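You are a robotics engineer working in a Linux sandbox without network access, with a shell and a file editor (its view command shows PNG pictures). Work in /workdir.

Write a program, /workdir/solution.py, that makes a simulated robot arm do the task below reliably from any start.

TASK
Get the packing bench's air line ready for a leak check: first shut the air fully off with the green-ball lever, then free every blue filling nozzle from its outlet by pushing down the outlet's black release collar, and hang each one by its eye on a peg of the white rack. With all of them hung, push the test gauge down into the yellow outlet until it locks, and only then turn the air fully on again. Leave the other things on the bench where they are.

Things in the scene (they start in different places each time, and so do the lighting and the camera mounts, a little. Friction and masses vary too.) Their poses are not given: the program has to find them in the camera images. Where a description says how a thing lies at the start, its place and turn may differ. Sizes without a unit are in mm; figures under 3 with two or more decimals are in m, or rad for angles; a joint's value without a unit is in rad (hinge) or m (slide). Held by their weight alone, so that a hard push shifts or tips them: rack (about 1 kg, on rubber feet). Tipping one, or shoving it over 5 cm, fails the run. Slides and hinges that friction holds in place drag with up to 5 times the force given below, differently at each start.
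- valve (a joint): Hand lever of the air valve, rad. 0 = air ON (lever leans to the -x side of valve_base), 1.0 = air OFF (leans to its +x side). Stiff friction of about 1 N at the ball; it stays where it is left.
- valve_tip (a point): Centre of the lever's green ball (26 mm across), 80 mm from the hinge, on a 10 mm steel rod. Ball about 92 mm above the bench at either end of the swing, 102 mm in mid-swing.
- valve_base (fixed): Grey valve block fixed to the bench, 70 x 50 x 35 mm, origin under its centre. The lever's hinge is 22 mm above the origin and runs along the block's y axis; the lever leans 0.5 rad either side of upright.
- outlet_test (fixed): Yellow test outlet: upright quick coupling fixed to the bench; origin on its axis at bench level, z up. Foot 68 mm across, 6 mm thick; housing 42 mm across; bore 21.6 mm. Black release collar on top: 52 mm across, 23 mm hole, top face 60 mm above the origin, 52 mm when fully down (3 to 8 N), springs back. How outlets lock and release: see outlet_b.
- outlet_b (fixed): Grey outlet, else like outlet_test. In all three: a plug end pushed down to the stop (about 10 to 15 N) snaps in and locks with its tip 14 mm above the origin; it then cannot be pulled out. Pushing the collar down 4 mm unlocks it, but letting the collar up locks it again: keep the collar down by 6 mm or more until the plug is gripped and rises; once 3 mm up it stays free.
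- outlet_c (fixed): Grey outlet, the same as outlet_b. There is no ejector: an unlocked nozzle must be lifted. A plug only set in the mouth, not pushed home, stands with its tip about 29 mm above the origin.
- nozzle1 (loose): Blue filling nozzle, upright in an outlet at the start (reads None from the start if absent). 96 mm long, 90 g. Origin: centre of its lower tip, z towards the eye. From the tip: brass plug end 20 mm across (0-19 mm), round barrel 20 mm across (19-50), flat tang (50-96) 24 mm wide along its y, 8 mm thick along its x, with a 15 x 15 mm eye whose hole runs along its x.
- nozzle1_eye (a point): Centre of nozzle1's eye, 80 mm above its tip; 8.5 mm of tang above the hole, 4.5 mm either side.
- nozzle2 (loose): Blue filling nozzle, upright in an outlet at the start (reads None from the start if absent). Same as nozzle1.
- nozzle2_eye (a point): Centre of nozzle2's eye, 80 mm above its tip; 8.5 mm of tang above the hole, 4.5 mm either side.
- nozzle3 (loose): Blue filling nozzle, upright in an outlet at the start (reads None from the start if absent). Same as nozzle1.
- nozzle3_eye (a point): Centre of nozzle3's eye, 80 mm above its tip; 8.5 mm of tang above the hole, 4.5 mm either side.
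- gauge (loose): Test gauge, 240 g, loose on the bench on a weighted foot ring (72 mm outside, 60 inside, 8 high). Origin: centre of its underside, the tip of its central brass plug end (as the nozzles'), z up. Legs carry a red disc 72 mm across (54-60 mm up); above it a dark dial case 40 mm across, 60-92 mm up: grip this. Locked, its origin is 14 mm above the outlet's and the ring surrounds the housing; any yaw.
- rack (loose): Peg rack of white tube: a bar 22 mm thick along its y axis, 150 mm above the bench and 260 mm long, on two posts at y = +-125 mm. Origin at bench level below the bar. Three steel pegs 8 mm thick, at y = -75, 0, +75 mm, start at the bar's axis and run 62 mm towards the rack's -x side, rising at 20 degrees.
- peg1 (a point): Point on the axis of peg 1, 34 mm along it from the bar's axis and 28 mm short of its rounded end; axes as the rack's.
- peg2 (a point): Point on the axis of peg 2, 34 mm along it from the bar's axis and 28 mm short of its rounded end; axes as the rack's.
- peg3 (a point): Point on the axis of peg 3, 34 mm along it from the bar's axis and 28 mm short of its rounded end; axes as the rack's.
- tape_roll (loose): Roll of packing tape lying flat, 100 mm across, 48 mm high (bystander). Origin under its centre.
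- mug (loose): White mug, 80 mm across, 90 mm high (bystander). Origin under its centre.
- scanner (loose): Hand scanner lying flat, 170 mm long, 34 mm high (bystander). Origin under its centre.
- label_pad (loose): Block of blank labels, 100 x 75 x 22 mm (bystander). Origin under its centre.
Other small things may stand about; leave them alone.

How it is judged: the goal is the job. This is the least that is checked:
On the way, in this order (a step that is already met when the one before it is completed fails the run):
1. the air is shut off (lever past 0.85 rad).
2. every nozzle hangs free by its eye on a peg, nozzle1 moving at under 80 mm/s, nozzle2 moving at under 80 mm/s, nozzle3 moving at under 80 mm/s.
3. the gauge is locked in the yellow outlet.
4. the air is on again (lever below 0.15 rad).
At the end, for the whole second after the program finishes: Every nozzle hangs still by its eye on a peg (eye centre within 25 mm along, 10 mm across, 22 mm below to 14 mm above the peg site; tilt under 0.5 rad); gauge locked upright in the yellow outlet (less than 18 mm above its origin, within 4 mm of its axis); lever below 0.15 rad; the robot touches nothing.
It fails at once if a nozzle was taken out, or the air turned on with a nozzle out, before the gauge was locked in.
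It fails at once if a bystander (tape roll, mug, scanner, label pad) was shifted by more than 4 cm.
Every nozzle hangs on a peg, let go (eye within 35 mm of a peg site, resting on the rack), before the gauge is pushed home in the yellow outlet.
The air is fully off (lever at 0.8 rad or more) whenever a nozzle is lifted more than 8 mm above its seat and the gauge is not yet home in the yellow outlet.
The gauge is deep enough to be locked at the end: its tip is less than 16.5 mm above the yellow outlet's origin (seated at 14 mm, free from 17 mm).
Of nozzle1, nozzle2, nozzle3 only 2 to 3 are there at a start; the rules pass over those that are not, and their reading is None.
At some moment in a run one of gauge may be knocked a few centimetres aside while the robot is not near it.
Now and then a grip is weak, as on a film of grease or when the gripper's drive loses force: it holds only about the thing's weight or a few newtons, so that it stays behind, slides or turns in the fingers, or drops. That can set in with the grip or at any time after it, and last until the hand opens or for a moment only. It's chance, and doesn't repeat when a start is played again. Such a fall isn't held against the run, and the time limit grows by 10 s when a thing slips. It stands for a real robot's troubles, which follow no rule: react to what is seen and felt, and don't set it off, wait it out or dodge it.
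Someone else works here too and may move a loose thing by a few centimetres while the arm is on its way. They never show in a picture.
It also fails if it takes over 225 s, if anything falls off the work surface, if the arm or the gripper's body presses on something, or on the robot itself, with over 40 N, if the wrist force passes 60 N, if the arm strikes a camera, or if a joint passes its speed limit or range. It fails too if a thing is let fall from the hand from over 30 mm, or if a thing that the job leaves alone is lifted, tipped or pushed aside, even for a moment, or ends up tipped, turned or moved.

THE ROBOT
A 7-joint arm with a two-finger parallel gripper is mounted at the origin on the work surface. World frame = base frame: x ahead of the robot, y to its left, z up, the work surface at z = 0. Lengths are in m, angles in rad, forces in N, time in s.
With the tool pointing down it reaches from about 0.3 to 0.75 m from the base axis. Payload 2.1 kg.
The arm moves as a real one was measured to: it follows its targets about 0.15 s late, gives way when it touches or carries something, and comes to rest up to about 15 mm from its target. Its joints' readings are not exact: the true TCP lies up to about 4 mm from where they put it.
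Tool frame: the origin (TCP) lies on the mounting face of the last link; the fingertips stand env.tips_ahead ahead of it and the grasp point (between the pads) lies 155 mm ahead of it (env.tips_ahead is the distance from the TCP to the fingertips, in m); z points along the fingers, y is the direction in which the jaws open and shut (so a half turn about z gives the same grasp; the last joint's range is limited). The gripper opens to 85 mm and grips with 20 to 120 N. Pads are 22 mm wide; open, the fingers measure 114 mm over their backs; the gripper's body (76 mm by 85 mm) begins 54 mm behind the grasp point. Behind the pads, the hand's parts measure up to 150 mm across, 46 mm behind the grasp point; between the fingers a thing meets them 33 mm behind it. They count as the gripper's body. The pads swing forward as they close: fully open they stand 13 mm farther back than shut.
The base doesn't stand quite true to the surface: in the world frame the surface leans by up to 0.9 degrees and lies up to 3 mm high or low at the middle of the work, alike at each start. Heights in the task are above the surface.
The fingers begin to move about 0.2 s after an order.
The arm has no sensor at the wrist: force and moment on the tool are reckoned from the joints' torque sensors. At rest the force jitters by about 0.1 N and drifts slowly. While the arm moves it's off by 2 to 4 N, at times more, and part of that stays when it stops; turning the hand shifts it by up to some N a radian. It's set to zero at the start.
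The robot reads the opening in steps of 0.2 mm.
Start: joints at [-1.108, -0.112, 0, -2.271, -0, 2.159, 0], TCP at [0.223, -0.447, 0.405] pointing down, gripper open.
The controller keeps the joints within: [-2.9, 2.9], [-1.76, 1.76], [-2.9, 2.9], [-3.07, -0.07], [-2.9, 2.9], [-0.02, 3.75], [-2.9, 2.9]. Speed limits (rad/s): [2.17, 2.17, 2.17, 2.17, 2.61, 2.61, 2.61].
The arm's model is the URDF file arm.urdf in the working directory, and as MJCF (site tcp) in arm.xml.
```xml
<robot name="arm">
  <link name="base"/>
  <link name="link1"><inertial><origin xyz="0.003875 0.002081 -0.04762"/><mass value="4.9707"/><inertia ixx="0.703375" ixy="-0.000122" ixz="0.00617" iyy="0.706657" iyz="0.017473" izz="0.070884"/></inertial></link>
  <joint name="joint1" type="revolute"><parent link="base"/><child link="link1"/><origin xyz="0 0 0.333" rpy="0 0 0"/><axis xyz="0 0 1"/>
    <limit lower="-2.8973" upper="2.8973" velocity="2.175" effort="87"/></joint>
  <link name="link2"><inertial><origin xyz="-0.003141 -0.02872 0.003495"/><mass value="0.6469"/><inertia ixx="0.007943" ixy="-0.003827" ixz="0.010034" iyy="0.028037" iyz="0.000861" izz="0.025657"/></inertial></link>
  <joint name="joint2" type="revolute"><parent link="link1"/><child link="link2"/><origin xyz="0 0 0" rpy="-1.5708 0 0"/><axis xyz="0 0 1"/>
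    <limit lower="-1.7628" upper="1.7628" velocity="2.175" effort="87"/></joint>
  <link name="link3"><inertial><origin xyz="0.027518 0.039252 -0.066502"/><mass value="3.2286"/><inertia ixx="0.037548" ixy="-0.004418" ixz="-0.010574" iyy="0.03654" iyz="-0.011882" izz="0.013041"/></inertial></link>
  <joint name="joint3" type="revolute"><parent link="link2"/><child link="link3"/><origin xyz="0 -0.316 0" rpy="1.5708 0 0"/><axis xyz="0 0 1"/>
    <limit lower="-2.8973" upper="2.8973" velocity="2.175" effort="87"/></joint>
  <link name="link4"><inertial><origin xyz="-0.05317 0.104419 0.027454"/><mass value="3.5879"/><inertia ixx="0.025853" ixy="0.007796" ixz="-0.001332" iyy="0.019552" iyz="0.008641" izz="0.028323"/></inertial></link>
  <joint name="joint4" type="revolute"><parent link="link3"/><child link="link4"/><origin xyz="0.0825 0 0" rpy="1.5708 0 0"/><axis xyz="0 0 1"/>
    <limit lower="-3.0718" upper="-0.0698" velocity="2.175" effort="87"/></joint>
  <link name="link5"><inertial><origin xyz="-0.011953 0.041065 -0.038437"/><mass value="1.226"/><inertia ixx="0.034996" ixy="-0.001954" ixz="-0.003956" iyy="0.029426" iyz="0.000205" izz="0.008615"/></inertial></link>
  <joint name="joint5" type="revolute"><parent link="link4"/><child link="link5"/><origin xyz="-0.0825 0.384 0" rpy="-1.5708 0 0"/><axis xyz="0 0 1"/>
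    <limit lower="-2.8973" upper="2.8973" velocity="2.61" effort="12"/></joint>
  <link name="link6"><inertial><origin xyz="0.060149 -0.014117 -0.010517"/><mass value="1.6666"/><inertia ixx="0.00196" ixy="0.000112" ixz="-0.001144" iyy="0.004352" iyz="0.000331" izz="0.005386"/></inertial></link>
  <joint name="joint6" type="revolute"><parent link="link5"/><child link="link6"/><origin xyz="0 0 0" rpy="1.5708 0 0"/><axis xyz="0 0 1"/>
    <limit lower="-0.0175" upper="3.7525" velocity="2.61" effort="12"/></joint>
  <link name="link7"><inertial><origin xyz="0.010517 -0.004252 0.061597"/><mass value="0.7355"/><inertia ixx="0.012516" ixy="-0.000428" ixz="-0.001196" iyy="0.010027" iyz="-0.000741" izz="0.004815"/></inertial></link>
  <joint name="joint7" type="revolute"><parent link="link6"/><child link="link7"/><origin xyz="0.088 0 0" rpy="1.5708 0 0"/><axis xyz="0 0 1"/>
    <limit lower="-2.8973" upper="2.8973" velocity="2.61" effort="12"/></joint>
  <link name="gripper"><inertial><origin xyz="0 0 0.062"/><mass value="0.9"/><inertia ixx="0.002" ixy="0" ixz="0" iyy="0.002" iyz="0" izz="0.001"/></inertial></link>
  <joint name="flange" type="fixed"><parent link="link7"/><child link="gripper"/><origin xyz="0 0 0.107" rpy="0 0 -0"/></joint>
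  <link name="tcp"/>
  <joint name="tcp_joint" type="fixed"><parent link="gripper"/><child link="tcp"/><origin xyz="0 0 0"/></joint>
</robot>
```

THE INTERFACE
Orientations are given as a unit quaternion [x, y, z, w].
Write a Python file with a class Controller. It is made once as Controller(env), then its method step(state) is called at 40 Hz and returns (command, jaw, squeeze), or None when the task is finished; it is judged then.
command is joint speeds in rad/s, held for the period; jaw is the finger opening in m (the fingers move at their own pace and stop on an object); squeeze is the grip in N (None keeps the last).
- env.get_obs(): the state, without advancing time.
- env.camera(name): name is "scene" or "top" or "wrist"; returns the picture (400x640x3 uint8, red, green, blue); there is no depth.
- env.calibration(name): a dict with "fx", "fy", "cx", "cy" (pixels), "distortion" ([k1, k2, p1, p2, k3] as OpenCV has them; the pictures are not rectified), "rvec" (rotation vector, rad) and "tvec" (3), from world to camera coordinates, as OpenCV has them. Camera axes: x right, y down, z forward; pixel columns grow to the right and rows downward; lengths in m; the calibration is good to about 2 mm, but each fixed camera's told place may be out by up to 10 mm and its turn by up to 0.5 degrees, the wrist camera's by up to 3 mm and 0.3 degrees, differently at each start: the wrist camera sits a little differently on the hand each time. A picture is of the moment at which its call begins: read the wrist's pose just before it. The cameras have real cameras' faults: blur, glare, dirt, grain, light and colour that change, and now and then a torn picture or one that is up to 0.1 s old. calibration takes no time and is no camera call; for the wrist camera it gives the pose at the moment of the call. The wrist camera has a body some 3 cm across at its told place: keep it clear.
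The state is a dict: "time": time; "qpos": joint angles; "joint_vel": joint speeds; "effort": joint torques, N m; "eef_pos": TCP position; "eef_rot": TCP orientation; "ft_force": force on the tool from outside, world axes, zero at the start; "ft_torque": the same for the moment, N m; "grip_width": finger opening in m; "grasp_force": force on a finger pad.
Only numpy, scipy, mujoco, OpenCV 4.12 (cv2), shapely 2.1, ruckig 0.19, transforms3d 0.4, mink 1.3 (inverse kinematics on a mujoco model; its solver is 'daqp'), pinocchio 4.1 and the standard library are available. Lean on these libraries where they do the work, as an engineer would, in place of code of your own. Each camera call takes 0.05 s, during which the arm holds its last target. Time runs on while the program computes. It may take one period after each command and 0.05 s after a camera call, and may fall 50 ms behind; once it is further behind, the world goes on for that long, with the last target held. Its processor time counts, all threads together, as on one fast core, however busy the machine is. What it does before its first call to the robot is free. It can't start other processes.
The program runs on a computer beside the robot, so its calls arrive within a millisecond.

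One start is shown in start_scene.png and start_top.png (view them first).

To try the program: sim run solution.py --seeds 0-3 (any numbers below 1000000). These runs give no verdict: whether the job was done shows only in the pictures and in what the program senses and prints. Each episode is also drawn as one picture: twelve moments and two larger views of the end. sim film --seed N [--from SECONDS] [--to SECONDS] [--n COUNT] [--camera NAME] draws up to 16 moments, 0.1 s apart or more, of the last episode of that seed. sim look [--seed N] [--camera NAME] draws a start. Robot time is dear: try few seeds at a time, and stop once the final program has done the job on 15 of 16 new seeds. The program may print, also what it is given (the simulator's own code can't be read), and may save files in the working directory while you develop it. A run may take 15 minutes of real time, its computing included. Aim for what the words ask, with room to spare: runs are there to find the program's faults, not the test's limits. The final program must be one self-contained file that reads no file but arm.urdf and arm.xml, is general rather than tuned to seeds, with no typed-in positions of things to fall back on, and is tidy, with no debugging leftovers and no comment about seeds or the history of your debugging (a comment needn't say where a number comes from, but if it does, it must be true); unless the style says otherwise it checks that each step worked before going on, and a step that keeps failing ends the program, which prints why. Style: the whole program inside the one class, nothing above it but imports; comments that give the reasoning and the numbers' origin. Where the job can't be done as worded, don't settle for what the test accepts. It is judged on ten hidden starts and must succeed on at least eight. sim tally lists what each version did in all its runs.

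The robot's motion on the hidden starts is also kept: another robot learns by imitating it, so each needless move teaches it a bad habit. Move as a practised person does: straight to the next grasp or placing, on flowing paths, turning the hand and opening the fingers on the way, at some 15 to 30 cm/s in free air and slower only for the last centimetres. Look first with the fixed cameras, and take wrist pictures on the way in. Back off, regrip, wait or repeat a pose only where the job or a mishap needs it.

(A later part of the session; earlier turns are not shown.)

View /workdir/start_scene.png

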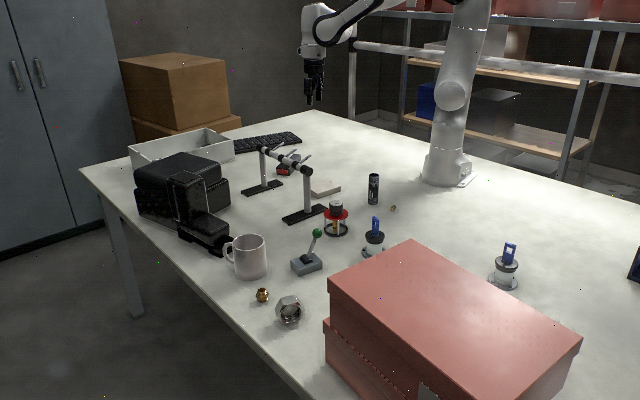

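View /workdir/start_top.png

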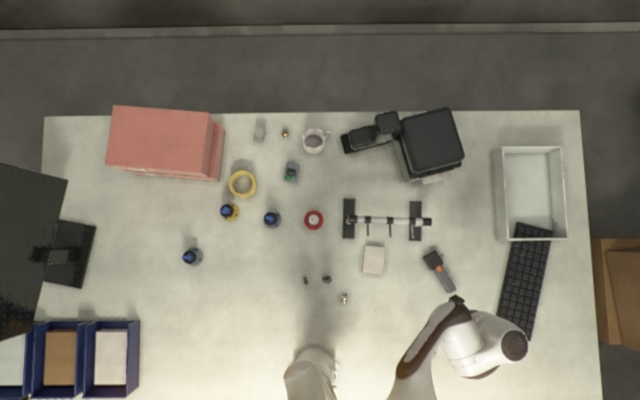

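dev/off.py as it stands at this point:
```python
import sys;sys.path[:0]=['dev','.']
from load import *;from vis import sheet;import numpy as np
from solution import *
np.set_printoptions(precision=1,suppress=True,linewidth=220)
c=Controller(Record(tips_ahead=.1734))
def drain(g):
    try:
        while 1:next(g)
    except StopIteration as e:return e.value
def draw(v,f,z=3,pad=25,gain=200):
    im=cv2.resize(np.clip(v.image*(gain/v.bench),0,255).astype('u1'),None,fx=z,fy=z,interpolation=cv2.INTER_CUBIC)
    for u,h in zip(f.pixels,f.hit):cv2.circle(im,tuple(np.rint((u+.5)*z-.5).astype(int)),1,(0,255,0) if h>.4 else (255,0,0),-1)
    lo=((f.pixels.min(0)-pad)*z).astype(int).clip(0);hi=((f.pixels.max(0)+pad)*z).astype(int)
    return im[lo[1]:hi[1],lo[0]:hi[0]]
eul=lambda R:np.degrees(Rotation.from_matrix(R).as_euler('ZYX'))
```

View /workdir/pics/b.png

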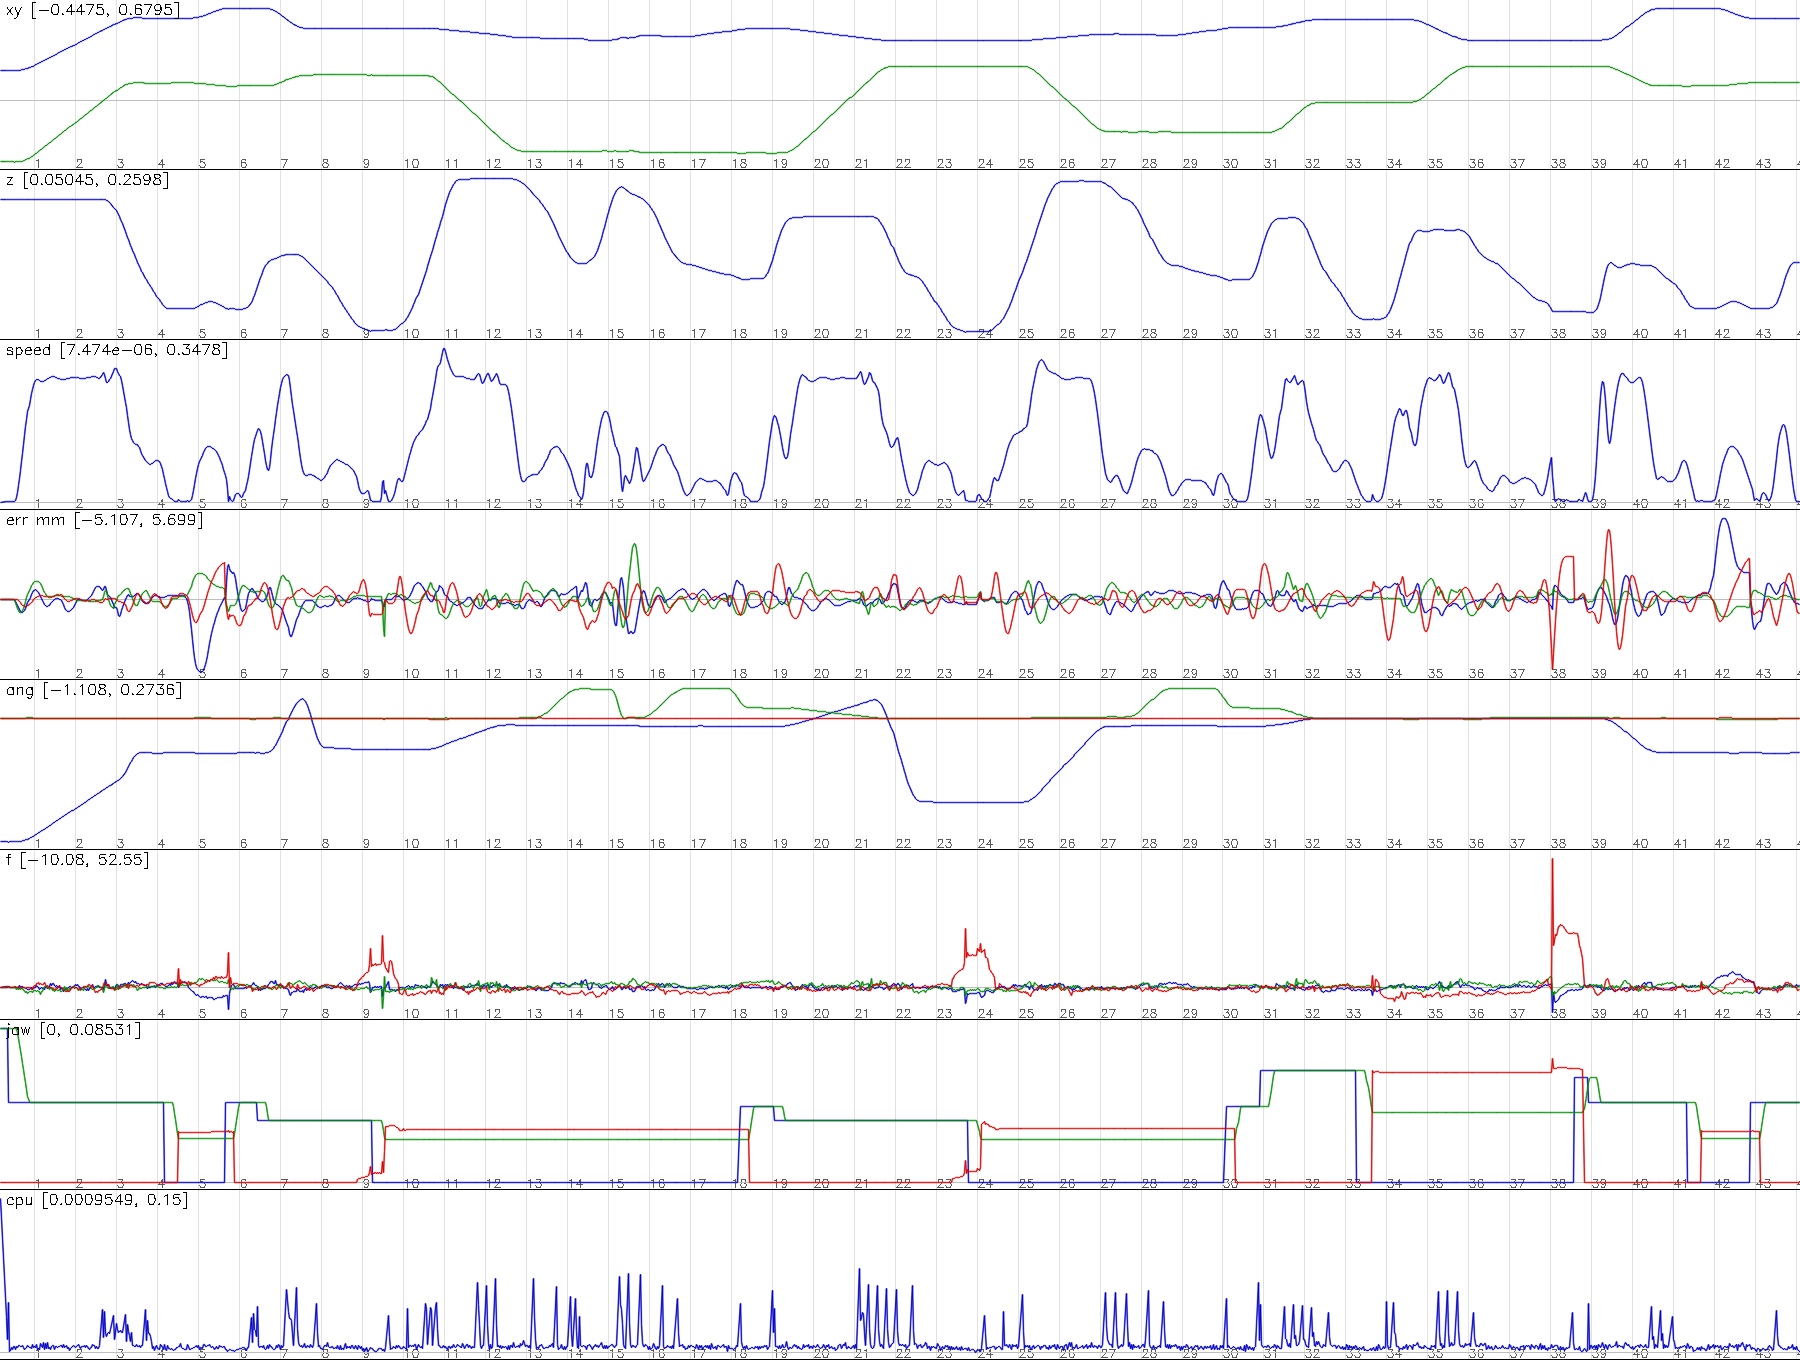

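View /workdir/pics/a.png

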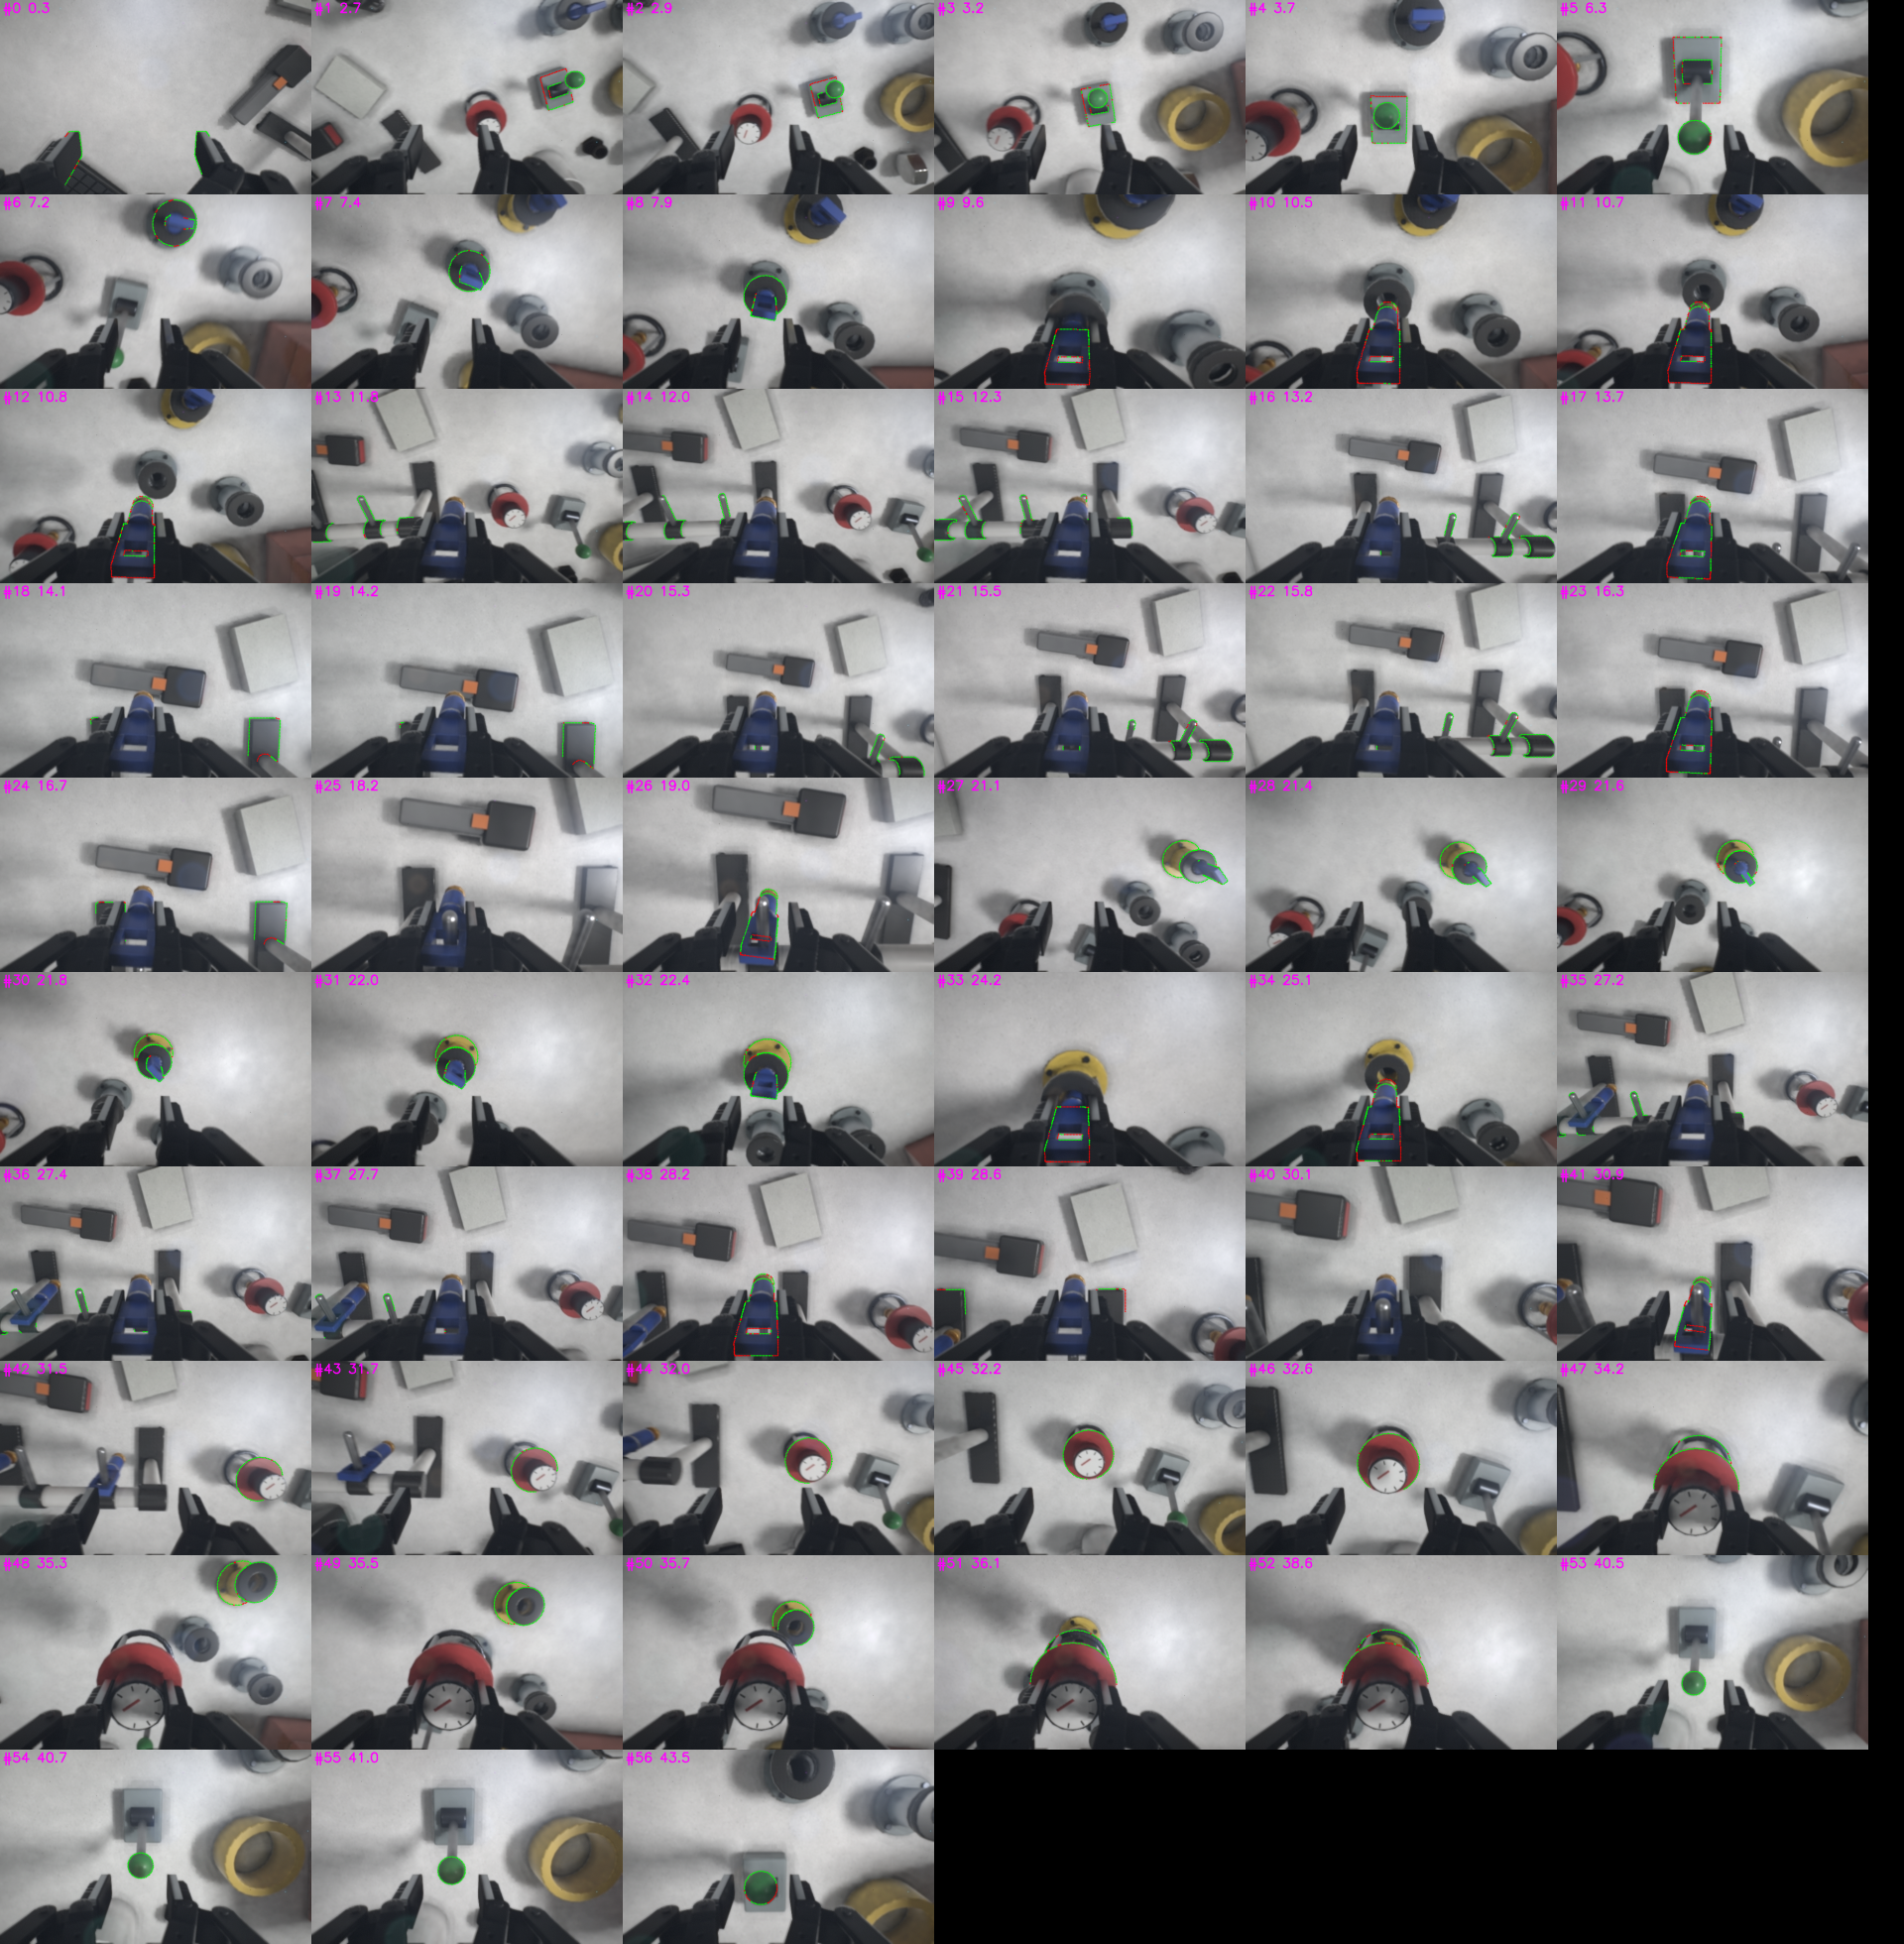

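```bash
cd /workdir && cat > dev/t16.py <<'E'
from off import *
for sd in(2,4,14):
    d=load(sd);t1=[t for t,m in d['msg'] if 'locked' in m][0];L=[l for l in d['log'] if t1-1.3<l['t']<t1-.3];z0=L[-1]['pose'][2]
    print(sd,' '.join('%.0f:%.0f(%.0f)'%((l['pose'][2]-z0)*1e3+14,l['st']['ft_force'][2],l['push'][2]) for l in L))
d=load(2);L=[]
for f in d['fits']:
    if f.tool and f.fit and c.BLUE in f.fit.by_paint:L.append(draw(d['pics'][f.n],f.fit,3,gain=300));print(f.n,f.fit.good,f.fit.p*1e3)
sheet(L,'pics/a.png')
E
python3 dev/t16.py
```

View /workdir/pics/a.png

```text
2 48:-2(2) 47:-2(2) 45:-2(2) 44:-2(2) 43:-2(2) 41:-2(2) 40:-2(2) 39:-2(2) 37:-2(2) 36:-2(2) 35:-1(2) 34:-2(2) 33:-1(2) 32:-1(2) 31:-1(1) 30:-0(0) 30:1(-1) 29:1(-2) 29:1(-3) 28:1(-4) 28:2(-5) 28:2(-6) 27:2(-7) 26:3(-8) 25:3(-9) 23:1(-10) 21:0(-11) 19:0(-12) 17:-1(-13) 14:53(-14) 14:17(-15) 14:19(-16) 14:21(-17) 14:21(-18) 14:23(-18) 14:25(-18) 14:25(-18) 14:25(-18) 14:25(-18)
4 55:-2(2) 54:-2(2) 52:-2(2) 51:-2(2) 50:-2(2) 49:-2(2) 47:-2(2) 46:-2(2) 45:-2(2) 43:-3(2) 42:-3(2) 41:-3(2) 39:-3(2) 38:-2(2) 37:-3(2) 36:-2(2) 35:-3(2) 34:-2(2) 33:-3(1) 32:-3(0) 31:-3(-1) 31:-2(-2) 30:-1(-3) 30:-1(-4) 29:-1(-5) 29:-0(-6) 28:0(-7) 27:1(-8) 26:1(-9) 24:2(-10) 22:-1(-11) 20:-0(-12) 18:-0(-13) 15:-2(-14) 14:18(-15) 14:13(-16) 14:14(-17) 14:15(-18) 14:15(-18)
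14 56:-4(2) 54:-4(2) 53:-4(2) 52:-3(2) 51:-3(2) 49:-4(2) 48:-4(2) 47:-4(2) 45:-4(2) 44:-4(2) 43:-4(2) 42:-4(2) 40:-3(2) 39:-4(2) 38:-4(2) 37:-4(2) 36:-5(2) 35:-4(2) 34:-5(1) 33:-5(0) 32:-5(-1) 31:-5(-2) 31:-5(-3) 30:-4(-4) 29:-2(-5) 29:-2(-6) 28:-2(-7) 27:-1(-8) 26:-2(-9) 24:-1(-10) 23:-3(-11) 21:-3(-12) 19:-3(-13) 17:-3(-14) 14:10(-15) 14:14(-16) 14:12(-17) 14:13(-18) 14:14(-18) 14:14(-18)
9 0.27166632966043813 [ -1.4  -0.3 211.5]
10 0.2879559142851386 [ -0.2  -1.4 213.8]
11 0.2893799721781832 [ -0.3  -1.6 213.5]
12 0.3383885043619931 [ -0.4  -1.7 213.2]
17 0.44683931270419264 [ -0.9  -2.6 211.9]
23 0.47077722534912203 [ -1.   -2.6 211. ]
33 0.37372536472878976 [ -1.2  -0.2 211.7]
34 0.37520810634848434 [ -0.9   0.1 211.9]
38 0.3580995805548114 [ -0.8  -0.1 211.4]
```

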